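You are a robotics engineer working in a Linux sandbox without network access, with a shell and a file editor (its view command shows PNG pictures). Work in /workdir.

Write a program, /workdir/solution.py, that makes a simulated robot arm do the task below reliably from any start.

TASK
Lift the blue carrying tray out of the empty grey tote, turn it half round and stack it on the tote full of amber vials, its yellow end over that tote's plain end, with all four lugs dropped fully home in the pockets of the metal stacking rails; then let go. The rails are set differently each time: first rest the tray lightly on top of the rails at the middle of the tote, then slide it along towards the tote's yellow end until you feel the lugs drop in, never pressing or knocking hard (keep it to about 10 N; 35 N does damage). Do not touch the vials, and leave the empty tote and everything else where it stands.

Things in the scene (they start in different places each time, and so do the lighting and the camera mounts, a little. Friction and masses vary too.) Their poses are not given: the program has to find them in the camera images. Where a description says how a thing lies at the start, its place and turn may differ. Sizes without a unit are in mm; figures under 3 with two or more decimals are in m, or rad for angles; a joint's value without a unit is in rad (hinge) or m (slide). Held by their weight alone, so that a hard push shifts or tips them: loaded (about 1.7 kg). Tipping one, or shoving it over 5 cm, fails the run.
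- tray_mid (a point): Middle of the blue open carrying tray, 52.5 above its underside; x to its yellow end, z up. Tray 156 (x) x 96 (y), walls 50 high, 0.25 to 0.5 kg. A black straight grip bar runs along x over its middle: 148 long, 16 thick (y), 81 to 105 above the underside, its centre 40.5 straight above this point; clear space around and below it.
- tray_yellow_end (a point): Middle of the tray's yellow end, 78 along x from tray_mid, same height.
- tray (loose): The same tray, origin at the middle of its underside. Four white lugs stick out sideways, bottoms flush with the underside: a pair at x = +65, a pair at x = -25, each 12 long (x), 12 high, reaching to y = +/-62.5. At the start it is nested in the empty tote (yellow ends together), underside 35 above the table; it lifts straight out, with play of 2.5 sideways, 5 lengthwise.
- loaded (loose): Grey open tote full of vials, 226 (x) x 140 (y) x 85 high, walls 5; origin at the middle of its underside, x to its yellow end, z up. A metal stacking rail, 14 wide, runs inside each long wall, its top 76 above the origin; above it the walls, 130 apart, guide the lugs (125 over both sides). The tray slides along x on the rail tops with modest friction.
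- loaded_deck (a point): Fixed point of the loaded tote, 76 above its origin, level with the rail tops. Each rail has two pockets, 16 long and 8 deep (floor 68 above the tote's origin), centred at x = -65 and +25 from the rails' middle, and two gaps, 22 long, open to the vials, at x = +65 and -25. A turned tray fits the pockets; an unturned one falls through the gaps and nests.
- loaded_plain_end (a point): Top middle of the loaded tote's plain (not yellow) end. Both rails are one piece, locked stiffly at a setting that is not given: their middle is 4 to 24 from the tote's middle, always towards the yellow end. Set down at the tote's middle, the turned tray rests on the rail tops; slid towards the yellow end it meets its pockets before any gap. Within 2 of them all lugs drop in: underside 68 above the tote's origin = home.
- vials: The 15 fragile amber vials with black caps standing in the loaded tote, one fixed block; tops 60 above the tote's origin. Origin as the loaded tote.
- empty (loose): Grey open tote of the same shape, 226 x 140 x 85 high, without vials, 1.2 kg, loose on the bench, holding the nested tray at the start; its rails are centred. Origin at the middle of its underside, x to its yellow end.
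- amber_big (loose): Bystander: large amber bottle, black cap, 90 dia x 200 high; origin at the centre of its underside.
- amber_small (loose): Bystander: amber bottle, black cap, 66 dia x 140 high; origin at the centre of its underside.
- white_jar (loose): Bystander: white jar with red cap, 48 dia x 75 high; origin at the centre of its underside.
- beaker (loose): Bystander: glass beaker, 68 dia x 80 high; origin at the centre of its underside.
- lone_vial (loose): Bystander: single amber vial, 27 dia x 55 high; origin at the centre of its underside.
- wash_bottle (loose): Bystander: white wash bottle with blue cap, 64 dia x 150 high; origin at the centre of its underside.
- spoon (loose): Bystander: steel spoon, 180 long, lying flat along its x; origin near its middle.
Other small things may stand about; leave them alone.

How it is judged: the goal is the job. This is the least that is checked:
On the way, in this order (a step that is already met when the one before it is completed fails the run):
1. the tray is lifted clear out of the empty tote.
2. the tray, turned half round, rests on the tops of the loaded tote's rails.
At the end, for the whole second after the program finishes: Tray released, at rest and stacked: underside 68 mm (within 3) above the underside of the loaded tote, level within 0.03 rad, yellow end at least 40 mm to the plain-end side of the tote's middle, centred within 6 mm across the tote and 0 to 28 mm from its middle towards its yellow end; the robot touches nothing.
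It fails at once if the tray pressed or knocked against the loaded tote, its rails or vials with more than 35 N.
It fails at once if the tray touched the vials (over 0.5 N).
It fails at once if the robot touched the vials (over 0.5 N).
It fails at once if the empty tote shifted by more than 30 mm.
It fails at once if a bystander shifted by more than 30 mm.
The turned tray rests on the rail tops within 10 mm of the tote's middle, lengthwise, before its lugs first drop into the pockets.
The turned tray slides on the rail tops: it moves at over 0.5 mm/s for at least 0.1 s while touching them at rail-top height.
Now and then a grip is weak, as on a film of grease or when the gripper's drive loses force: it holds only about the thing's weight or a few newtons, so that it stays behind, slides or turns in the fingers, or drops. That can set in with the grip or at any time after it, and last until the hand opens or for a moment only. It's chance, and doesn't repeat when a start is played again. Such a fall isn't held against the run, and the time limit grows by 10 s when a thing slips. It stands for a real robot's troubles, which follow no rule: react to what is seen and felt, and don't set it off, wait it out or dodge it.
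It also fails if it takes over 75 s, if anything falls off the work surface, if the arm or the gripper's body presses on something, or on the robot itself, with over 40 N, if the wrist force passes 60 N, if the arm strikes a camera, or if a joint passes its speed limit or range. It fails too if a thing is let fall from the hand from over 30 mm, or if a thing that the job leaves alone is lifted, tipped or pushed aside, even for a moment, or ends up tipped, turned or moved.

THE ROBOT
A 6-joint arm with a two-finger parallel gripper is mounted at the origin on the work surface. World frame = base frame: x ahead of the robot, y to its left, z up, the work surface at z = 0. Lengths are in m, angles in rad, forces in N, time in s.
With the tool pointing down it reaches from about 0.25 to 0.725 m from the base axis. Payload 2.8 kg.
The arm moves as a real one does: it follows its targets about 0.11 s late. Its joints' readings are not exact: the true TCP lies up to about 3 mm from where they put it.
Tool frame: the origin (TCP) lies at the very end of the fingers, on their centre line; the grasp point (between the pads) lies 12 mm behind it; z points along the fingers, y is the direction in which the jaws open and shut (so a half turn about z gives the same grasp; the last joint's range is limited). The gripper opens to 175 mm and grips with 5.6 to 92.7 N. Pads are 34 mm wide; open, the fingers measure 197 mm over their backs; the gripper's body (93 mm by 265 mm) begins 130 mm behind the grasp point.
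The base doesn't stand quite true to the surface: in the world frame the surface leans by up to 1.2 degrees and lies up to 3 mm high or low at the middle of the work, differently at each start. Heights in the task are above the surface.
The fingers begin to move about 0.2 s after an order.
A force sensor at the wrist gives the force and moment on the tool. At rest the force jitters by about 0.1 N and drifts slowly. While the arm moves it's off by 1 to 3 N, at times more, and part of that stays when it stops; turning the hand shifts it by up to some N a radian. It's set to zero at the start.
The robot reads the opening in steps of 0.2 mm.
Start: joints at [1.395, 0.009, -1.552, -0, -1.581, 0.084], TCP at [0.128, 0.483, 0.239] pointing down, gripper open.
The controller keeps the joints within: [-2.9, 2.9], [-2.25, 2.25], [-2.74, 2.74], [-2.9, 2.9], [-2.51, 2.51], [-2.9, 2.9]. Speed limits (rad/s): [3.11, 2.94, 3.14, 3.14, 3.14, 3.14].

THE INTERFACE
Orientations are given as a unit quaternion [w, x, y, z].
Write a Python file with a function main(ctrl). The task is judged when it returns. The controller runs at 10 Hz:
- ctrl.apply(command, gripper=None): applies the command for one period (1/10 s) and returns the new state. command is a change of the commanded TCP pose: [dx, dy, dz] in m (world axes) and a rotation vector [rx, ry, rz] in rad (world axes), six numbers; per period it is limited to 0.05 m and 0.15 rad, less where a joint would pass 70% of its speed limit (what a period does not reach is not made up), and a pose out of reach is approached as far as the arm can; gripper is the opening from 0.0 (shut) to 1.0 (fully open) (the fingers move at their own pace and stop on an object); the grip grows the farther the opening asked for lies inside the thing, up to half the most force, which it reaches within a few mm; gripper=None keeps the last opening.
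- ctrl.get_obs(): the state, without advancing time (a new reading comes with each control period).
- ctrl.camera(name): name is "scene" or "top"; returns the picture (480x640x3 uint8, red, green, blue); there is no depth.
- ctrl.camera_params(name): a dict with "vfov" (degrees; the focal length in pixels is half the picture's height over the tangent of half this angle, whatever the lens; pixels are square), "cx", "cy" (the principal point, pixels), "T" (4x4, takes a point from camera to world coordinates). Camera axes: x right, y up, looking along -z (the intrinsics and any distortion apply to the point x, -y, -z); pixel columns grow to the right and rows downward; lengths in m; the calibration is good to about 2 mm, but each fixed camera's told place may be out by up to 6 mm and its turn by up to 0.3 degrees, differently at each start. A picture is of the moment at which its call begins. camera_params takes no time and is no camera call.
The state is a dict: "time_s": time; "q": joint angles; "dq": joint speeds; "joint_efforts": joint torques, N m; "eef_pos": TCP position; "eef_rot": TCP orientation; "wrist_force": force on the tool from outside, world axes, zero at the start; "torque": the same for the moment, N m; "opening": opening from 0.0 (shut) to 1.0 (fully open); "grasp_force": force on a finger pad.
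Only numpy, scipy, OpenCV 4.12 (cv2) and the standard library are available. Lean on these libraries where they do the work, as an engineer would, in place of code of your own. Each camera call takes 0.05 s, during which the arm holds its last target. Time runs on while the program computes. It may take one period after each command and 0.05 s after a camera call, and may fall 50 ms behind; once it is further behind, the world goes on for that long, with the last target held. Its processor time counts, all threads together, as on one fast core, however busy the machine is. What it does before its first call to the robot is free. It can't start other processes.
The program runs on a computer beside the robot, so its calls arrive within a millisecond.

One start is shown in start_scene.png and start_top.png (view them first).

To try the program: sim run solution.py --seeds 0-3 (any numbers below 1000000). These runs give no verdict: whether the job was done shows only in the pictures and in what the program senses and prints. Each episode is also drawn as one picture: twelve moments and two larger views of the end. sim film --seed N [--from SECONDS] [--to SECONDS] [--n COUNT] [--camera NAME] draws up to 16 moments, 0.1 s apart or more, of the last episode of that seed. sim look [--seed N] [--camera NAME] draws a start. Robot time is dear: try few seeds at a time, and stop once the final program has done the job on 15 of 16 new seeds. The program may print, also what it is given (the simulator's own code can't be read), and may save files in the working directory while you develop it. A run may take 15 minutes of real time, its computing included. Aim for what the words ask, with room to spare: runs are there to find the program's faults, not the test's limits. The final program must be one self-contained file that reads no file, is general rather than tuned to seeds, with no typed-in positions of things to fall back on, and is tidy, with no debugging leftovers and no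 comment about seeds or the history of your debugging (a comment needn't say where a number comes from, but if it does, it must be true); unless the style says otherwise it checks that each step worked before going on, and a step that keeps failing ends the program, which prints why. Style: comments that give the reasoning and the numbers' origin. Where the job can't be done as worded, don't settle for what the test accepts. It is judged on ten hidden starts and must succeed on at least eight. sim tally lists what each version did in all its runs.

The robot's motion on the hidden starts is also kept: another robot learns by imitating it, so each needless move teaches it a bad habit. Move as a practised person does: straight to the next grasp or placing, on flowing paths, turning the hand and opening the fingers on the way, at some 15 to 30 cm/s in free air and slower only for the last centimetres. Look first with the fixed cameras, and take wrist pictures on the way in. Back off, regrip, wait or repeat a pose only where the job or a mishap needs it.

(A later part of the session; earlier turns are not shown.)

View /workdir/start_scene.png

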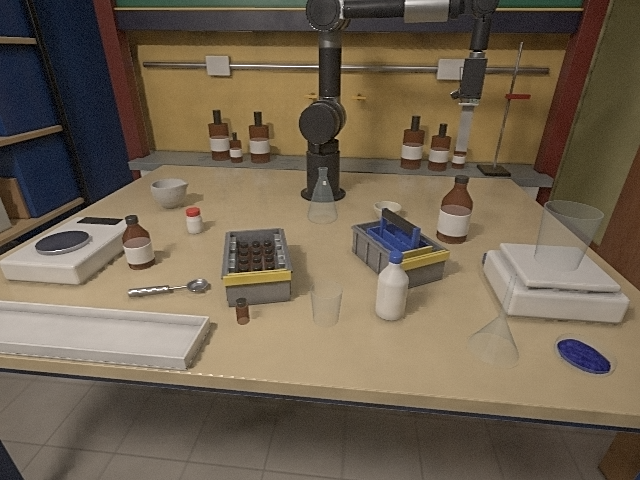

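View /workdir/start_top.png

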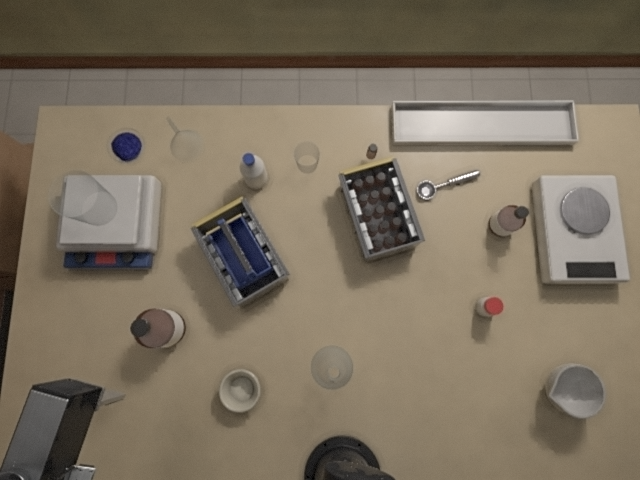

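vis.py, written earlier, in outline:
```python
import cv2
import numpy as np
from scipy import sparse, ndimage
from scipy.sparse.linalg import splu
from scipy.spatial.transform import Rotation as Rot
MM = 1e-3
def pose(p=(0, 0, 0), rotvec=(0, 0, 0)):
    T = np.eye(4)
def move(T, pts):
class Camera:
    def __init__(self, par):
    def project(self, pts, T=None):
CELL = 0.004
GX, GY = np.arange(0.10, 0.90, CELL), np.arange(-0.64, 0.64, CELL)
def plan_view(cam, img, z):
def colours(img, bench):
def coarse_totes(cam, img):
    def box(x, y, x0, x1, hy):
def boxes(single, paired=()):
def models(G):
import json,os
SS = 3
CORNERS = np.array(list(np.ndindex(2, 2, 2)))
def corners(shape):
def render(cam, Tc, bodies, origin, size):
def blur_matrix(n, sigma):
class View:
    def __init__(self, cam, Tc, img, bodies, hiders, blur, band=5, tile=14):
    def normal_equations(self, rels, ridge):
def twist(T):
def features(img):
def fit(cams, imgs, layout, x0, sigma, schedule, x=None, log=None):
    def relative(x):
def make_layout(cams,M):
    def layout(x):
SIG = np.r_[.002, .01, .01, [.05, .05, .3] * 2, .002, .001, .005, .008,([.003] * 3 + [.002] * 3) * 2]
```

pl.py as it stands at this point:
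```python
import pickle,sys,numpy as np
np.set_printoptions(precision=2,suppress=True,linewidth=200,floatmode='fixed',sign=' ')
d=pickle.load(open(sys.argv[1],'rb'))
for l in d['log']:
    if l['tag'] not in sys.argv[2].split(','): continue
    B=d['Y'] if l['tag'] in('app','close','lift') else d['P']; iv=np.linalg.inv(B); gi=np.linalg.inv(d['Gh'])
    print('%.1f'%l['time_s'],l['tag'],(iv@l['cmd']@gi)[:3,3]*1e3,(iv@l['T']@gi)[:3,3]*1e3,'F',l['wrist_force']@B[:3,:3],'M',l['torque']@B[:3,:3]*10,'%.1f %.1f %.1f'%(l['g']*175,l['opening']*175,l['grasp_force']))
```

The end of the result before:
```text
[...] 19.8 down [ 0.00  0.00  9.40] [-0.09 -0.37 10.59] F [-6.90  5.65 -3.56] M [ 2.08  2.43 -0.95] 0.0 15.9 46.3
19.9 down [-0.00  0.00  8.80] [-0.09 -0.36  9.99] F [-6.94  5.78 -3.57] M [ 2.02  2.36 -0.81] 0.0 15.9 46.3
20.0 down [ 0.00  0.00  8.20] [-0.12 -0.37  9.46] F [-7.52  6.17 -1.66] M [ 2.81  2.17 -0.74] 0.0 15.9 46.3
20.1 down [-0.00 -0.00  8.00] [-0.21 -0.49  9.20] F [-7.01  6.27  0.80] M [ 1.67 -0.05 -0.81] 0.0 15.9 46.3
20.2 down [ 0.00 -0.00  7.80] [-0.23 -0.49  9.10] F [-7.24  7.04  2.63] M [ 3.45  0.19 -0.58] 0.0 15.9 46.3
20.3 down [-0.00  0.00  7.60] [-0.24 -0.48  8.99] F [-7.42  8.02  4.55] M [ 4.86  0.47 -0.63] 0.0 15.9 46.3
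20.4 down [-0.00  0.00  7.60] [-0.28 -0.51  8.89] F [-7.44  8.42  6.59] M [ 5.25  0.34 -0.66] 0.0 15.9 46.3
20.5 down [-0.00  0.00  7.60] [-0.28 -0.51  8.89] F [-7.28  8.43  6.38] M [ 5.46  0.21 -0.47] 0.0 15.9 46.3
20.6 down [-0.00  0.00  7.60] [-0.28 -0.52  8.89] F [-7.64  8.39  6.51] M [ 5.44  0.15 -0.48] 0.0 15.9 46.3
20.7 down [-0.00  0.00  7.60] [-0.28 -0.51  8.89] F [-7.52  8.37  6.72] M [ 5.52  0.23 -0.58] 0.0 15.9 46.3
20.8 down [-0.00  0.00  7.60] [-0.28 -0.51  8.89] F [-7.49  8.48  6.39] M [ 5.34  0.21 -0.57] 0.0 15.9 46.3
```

```bash
cd /workdir; cat > t3.py <<'E'
from vis import *
import pickle,glob
rows=[]
for f in sorted(glob.glob('data/p_*')):
    d=pickle.load(open(f,'rb')); cams=[Camera(p) for p in d['par']]; row=[]
    for k,c in ((0,1),(3,0),(3,1),(5,1)):
        tag,T,ims=d['pics'][k]; u,v=cams[c].project(T[:3,3]+[0,0,.0]).astype(int); h=80
        im=np.pad(ims[c],((100,100),(100,100),(0,0)))[v+100-h:v+100+h,u+100-h:u+100+h]
        row.append(cv2.resize((255*(im/255)**.7).astype(np.uint8),None,fx=3,fy=3,interpolation=cv2.INTER_CUBIC))
    rows.append(np.hstack(row))
cv2.imwrite('z.png',np.vstack(rows)[...,::-1])
E
python3 t3.py; for f in data/p_1.217*; do python3 pl.py $f close | tail -14|head -9;  python3 pl.py $f lift | head -8; python3 pl.py $f down | tail -13|head -10; done
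```

View /workdir/z.png

View /workdir/pics/film_15_1.png

```text
8.1 close [-0.00 -0.00  0.00] [-0.02  0.01  0.14] F [ 1.81  3.68  0.33] M [ 3.74  0.40 -0.02] 21.0 24.2 0.7
8.2 close [-0.00 -0.00  0.00] [-0.00  0.04  0.13] F [ 1.72  4.08  1.52] M [ 4.69  0.23 -0.03] 19.5 22.8 0.8
8.3 close [-0.00 -0.00  0.00] [-0.00  0.04  0.13] F [ 1.72  4.08  1.37] M [ 4.44  0.28  0.04] 18.0 21.3 0.8
8.4 close [-0.00 -0.00  0.00] [ 0.00  0.04  0.13] F [ 1.72  4.17  1.36] M [ 4.59  0.33 -0.12] 16.5 19.7 0.8
8.5 close [-0.00 -0.00  0.00] [ 0.02  0.10  0.12] F [ 1.62  6.24  2.28] M [10.34 -0.14  0.10] 15.0 18.2 1.9
8.6 close [-0.00 -0.00  0.00] [ 0.01  0.13  0.14] F [ 1.81  7.85  3.45] M [14.00 -0.73  0.05] 13.5 16.8 2.6
8.7 close [-0.00 -0.00  0.00] [ 0.01  0.03  0.12] F [ 1.64  3.83  1.36] M [ 2.33  0.18  0.16] 12.0 15.9 37.7
8.8 close [-0.00 -0.00  0.00] [ 0.01  0.04  0.12] F [ 1.52  3.95  1.34] M [ 2.96  0.54  0.09] 10.5 15.9 46.3
8.9 close [-0.00 -0.00  0.00] [ 0.01  0.04  0.12] F [ 1.54  4.19  1.33] M [ 2.95  0.37 -0.01] 0.0 15.9 46.3
9.6 lift [-0.00 -0.00  0.24] [ 0.01  0.03  0.12] F [ 1.62  4.02  1.26] M [ 2.99  0.49  0.10] 0.0 15.9 46.3
9.7 lift [-0.00 -0.00  1.73] [ 0.01  0.03  0.12] F [ 1.53  3.93  1.56] M [ 2.97  0.37  0.06] 0.0 15.9 46.3
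9.8 lift [-0.00 -0.00  5.21] [ 0.06  0.04  0.15] F [ 0.54  2.55 -3.37] M [-1.14  3.35 -0.20] 0.0 15.9 46.3
9.9 lift [-0.00 -0.00 10.97] [ 1.44  0.88  2.05] F [ 1.62  2.89 -5.48] M [ 0.11 -0.02 -0.17] 0.0 15.9 46.3
10.0 lift [-0.00 -0.00 18.89] [ 1.51  0.78  7.94] F [ 2.08  2.40 -5.01] M [-0.14  0.51 -0.35] 0.0 15.9 46.3
10.1 lift [ 0.00 -0.00 28.57] [  0.89   0.06  17.45] F [ 1.04  2.39 -5.27] M [-0.17  0.59 -0.19] 0.0 15.9 46.3
10.2 lift [-0.00 -0.00 39.39] [ 0.89 -0.17 28.37] F [ 1.49  4.26 -4.98] M [ 6.87  0.17 -0.69] 0.0 15.9 46.4
10.3 lift [-0.00 -0.00 50.61] [ 1.03 -0.32 39.64] F [ 1.47  4.78 -5.79] M [ 9.38  0.02 -0.86] 0.0 15.9 46.4
19.8 down [-0.00  0.00  9.40] [-0.08 -0.00 10.19] F [ 1.73  1.33 -4.38] M [ 0.26  0.15 -0.22] 0.0 15.9 46.3
19.9 down [-0.00  0.00  8.80] [-0.09  0.01  9.59] F [ 1.94  1.25 -4.45] M [ 0.28  0.46 -0.05] 0.0 15.9 46.3
20.0 down [-0.00 -0.00  8.20] [-0.09  0.02  8.99] F [ 1.86  1.33 -4.49] M [ 0.35  0.37 -0.19] 0.0 15.9 46.3
20.1 down [-0.00  0.00  7.60] [-0.03 -0.10  8.39] F [ 1.74  1.26 -4.39] M [ 0.13  0.32 -0.21] 0.0 15.9 46.3
20.2 down [-0.00  0.00  7.00] [ 0.00 -0.15  7.79] F [ 1.99  1.30 -4.55] M [ 0.22  0.29 -0.22] 0.0 15.9 46.3
20.3 down [-0.00 -0.00  6.40] [-0.00 -0.14  7.19] F [ 1.86  1.28 -4.34] M [ 0.21  0.44 -0.29] 0.0 15.9 46.3
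20.4 down [-0.00 -0.00  5.80] [-0.04 -0.12  6.78] F [ 1.91  2.74  0.06] M [ 1.85 -0.72  0.02] 0.0 15.9 46.3
20.5 down [-0.00  0.00  5.60] [-0.11 -0.15  6.66] F [ 2.29  3.75  3.45] M [ 3.40 -2.52  0.47] 0.0 15.9 46.4
20.6 down [-0.00  0.00  5.60] [-0.16 -0.16  6.58] F [ 2.42  4.25  5.72] M [ 4.25 -3.61  0.68] 0.0 15.9 46.4
20.7 down [-0.00  0.00  5.60] [-0.17 -0.17  6.56] F [ 2.43  4.29  6.12] M [ 4.49 -3.78  0.62] 0.0 15.9 46.4
8.2 close [ 0.00  0.00 -0.00] [ 0.05  0.01  0.11] F [ 0.25 -0.29  0.09] M [-0.12  0.02 -0.15] 21.0 24.2 0.0
8.3 close [ 0.00  0.00 -0.00] [ 0.05  0.01  0.11] F [ 0.09 -0.26  0.21] M [-0.33  0.02 -0.03] 19.5 22.6 0.0
8.4 close [ 0.00  0.00 -0.00] [ 0.05  0.01  0.11] F [ 0.16 -0.35  0.16] M [-0.17  0.01 -0.01] 18.0 21.3 0.0
8.5 close [ 0.00  0.00 -0.00] [ 0.06 -0.02  0.12] F [ 0.02 -1.44  0.05] M [-2.79  0.38 -0.10] 16.5 19.7 0.5
8.6 close [ 0.00  0.00 -0.00] [ 0.19 -0.11  0.12] F [ 0.17 -0.87 -0.13] M [-2.42  0.22 -0.10] 15.0 18.2 0.4
8.7 close [ 0.00  0.00 -0.00] [ 0.21 -0.12  0.12] F [ 0.13 -0.91  0.10] M [-2.54  0.05 -0.01] 13.5 16.8 0.5
8.8 close [ 0.00  0.00 -0.00] [ 0.22 -0.09  0.13] F [ 0.32  0.42  1.87] M [ 4.56 -0.32 -0.20] 12.0 15.9 38.1
8.9 close [ 0.00  0.00 -0.00] [ 0.22 -0.09  0.13] F [ 0.38  0.39  2.56] M [ 5.09 -0.04 -0.36] 10.5 15.9 46.3
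9.0 close [ 0.00  0.00 -0.00] [ 0.22 -0.09  0.13] F [ 0.25  0.34  2.53] M [ 5.11 -0.29 -0.21] 0.0 15.9 46.3
9.7 lift [ 0.00  0.00  0.24] [ 0.22 -0.09  0.13] F [ 0.31  0.47  2.41] M [ 5.04 -0.19 -0.35] 0.0 15.9 46.3
9.8 lift [ 0.00  0.00  1.73] [ 0.22 -0.09  0.13] F [ 0.26  0.51  2.47] M [ 5.14 -0.14 -0.26] 0.0 15.9 46.3
9.9 lift [ 0.00  0.00  5.21] [ 0.07  0.04  0.22] F [ 1.41  0.19 -0.71] M [ 2.62 -3.55 -0.46] 0.0 15.9 46.3
10.0 lift [  0.00   0.00  10.97] [-1.02  0.78  2.21] F [ 0.28 -2.55 -5.79] M [-8.45 -0.28  0.30] 0.0 15.9 46.3
10.1 lift [  0.00   0.00  18.89] [-0.86  0.77  8.56] F [ 0.23 -2.52 -5.20] M [-7.60 -0.06  0.18] 0.0 15.9 46.3
10.2 lift [  0.00   0.00  28.57] [-0.42  0.64 17.98] F [ 0.26 -1.07 -3.89] M [-3.25 -0.06 -0.17] 0.0 15.9 46.3
10.3 lift [  0.00   0.00  39.39] [-0.01  0.54 28.69] F [-0.18 -1.29 -4.14] M [-1.25  0.10 -0.31] 0.0 15.9 46.3
10.4 lift [  0.00   0.00  50.61] [  0.34   0.46  39.98] F [ 0.12 -0.59 -4.19] M [-1.18 -0.03 -0.17] 0.0 15.9 46.3
19.1 down [ 0.00 -0.00 14.20] [-0.15  0.39 14.99] F [ 0.37 -8.15 -3.89] M [-0.38 -0.02 -1.36] 0.0 15.9 46.3
19.2 down [ 0.00 -0.00 13.60] [-0.15  0.39 14.39] F [ 0.56 -8.02 -3.68] M [-0.42 -0.03 -1.45] 0.0 15.9 46.3
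19.3 down [ 0.00 -0.00 13.00] [-0.15  0.39 13.79] F [ 0.45 -8.01 -3.92] M [-0.43 -0.11 -1.37] 0.0 15.9 46.3
19.4 down [ 0.00 -0.00 12.40] [-0.15  0.39 13.19] F [ 0.15 -7.90 -3.92] M [-0.44 -0.09 -1.19] 0.0 15.9 46.3
19.5 down [ 0.00 -0.00 11.80] [-0.15  0.39 12.59] F [ 0.45 -8.12 -3.66] M [-0.49 -0.17 -1.40] 0.0 15.9 46.3
19.6 down [ 0.00 -0.00 11.20] [-0.17  0.40 12.06] F [ 0.27 -8.58 -1.33] M [-0.54 -0.82 -1.41] 0.0 15.9 46.3
19.7 down [ 0.00 -0.00 11.00] [-0.25  0.46 11.89] F [ 0.36 -9.54  2.38] M [-2.26 -2.10 -1.75] 0.0 15.9 46.3
19.8 down [ 0.00 -0.00 10.80] [-0.29  0.47 11.84] F [  0.26 -10.41   5.38] M [-4.75 -2.58 -1.61] 0.0 15.9 46.3
19.9 down [ 0.00 -0.00 10.80] [-0.31  0.49 11.82] F [  0.34 -11.09   6.95] M [-6.30 -2.96 -1.76] 0.0 15.9 46.3
20.0 down [ 0.00 -0.00 10.80] [-0.31  0.49 11.82] F [  0.26 -11.22   7.08] M [-6.32 -3.04 -1.80] 0.0 15.9 46.3
```

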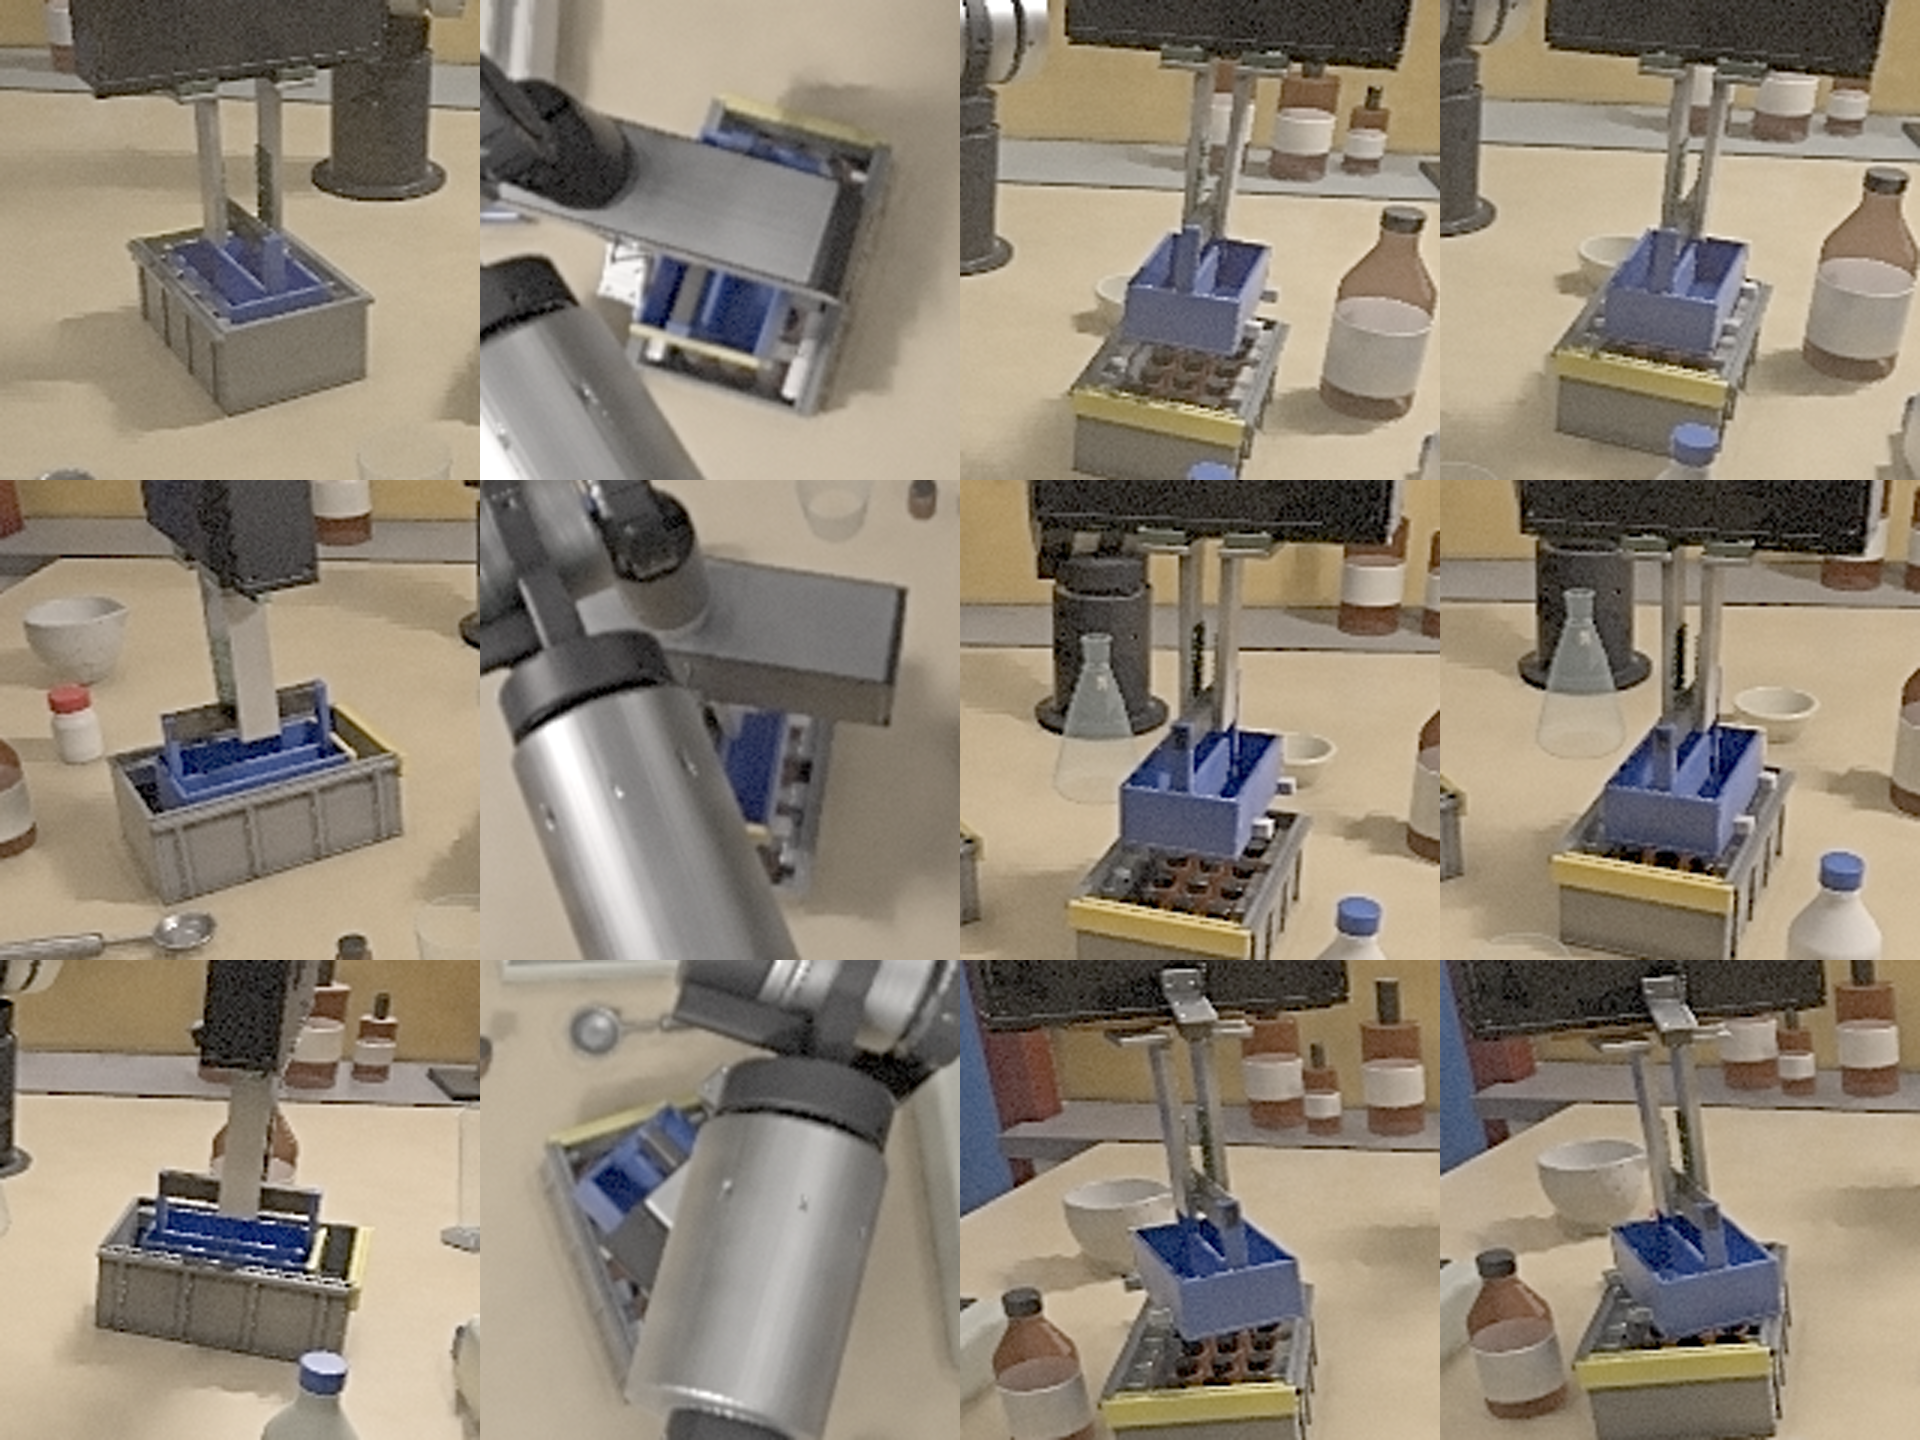

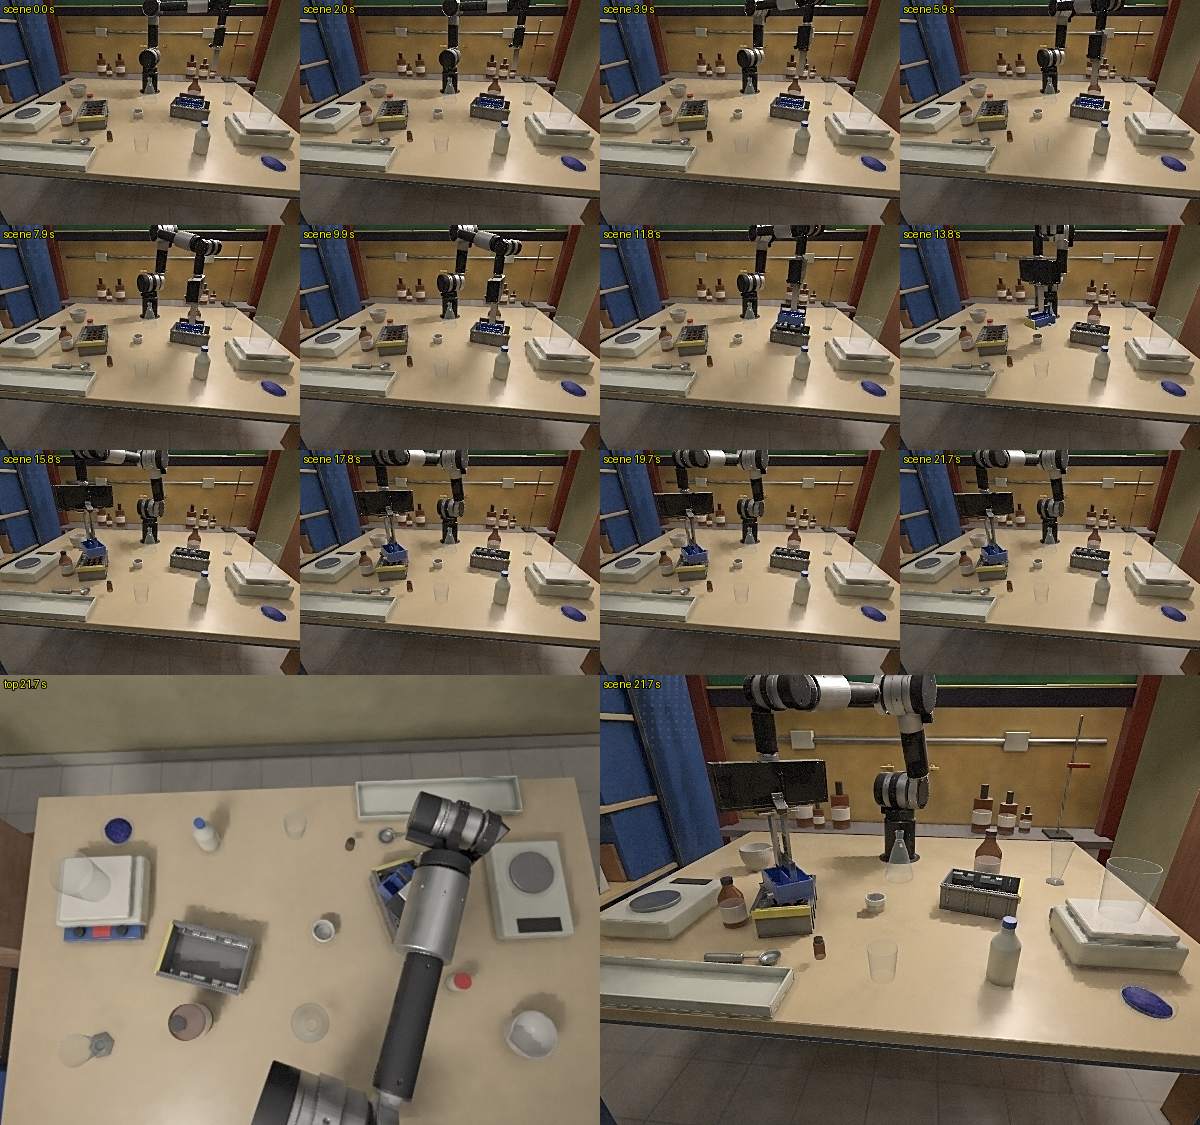

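```bash
cd /workdir; cat > t4.py <<'E'
from vis import *
import pickle,glob
np.set_printoptions(precision=4,suppress=True)
A=[];b=[]
D=[pickle.load(open(f,'rb')) for f in sorted(glob.glob('data/p_*'))]
for d in D:
  for l in d['log']:
    q=l['q']; p=pose(rotvec=(0,0,-q[0]))[:3,:3]@l['eef_pos']; az=pose(rotvec=(0,0,-q[0]))[:3,:3]@l['T'][:3,2]
    a2=-q[1]; a3=-q[1]+(-q[2])*1
    A.append((q[1],q[2],*az));b.append(p)
A=np.array(A);b=np.array(b)
for s2 in (1,-1):
  for s3 in (1,-1):
    a2=s2*A[:,0];a3=a2+s3*A[:,1];o=np.ones(len(A))
    M=np.r_[np.c_[np.sin(a2),np.sin(a3),np.cos(a3),0*o,A[:,2]],np.c_[np.cos(a2),np.cos(a3),-np.sin(a3),o,A[:,4]]]
    c,r,*_=np.linalg.lstsq(M,np.r_[b[:,0],b[:,2]],rcond=None);print(s2,s3,c,r)
print(np.linalg.lstsq(np.c_[o,A[:,3]],b[:,1],rcond=None)[0])
def arm(q,T):
    base=pose(rotvec=(0,0,q[0])); 
    return base
rows=[]
for d in D:
    cams=[Camera(p) for p in d['par']]; tag,T,ims=d['pics'][3]; q=[l for l in d['log'] if l['tag']=='carry'][42]['q']
    row=[]
    for c in (0,1):
        im=(255*(ims[c]/255)**.7).astype(np.uint8).copy()
        for z in np.arange(0,.56,.05): cv2.circle(im,tuple(cams[c].project(T[:3,3]+[0,0,z]).astype(int)),2,(255,0,0),-1)
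        for z,col in((.142,(0,255,0)),(.26,(0,255,255))):
            cv2.polylines(im,[cams[c].project(move(T,np.array([[.047,.133,-z],[.047,-.133,-z],[-.047,-.133,-z],[-.047,.133,-z]]))).astype(np.int32)],True,col)
        cv2.circle(im,tuple(cams[c].project(move(T,np.array([.09,0,-.14]))).astype(int)),3,(255,0,255),-1)
        row.append(im)
    rows.append(np.hstack(row))
cv2.imwrite('z.png',np.vstack(rows)[...,::-1])
E
python3 t4.py
```

View /workdir/z.png

```text
1 1 [ 1.7599 -0.4099 -0.6721 -3.4539 -2.6257] [13.0158]
1 -1 [0.3514 0.4953 0.0006 0.2894 0.4072] [0.0001]
-1 1 [-0.3687 -0.4877  0.0345  0.6131  0.1387] [4.2139]
-1 -1 [-1.6983  0.4043 -0.6373 -2.0895 -3.2642] [16.531]
[-0.0418  0.4073]
```

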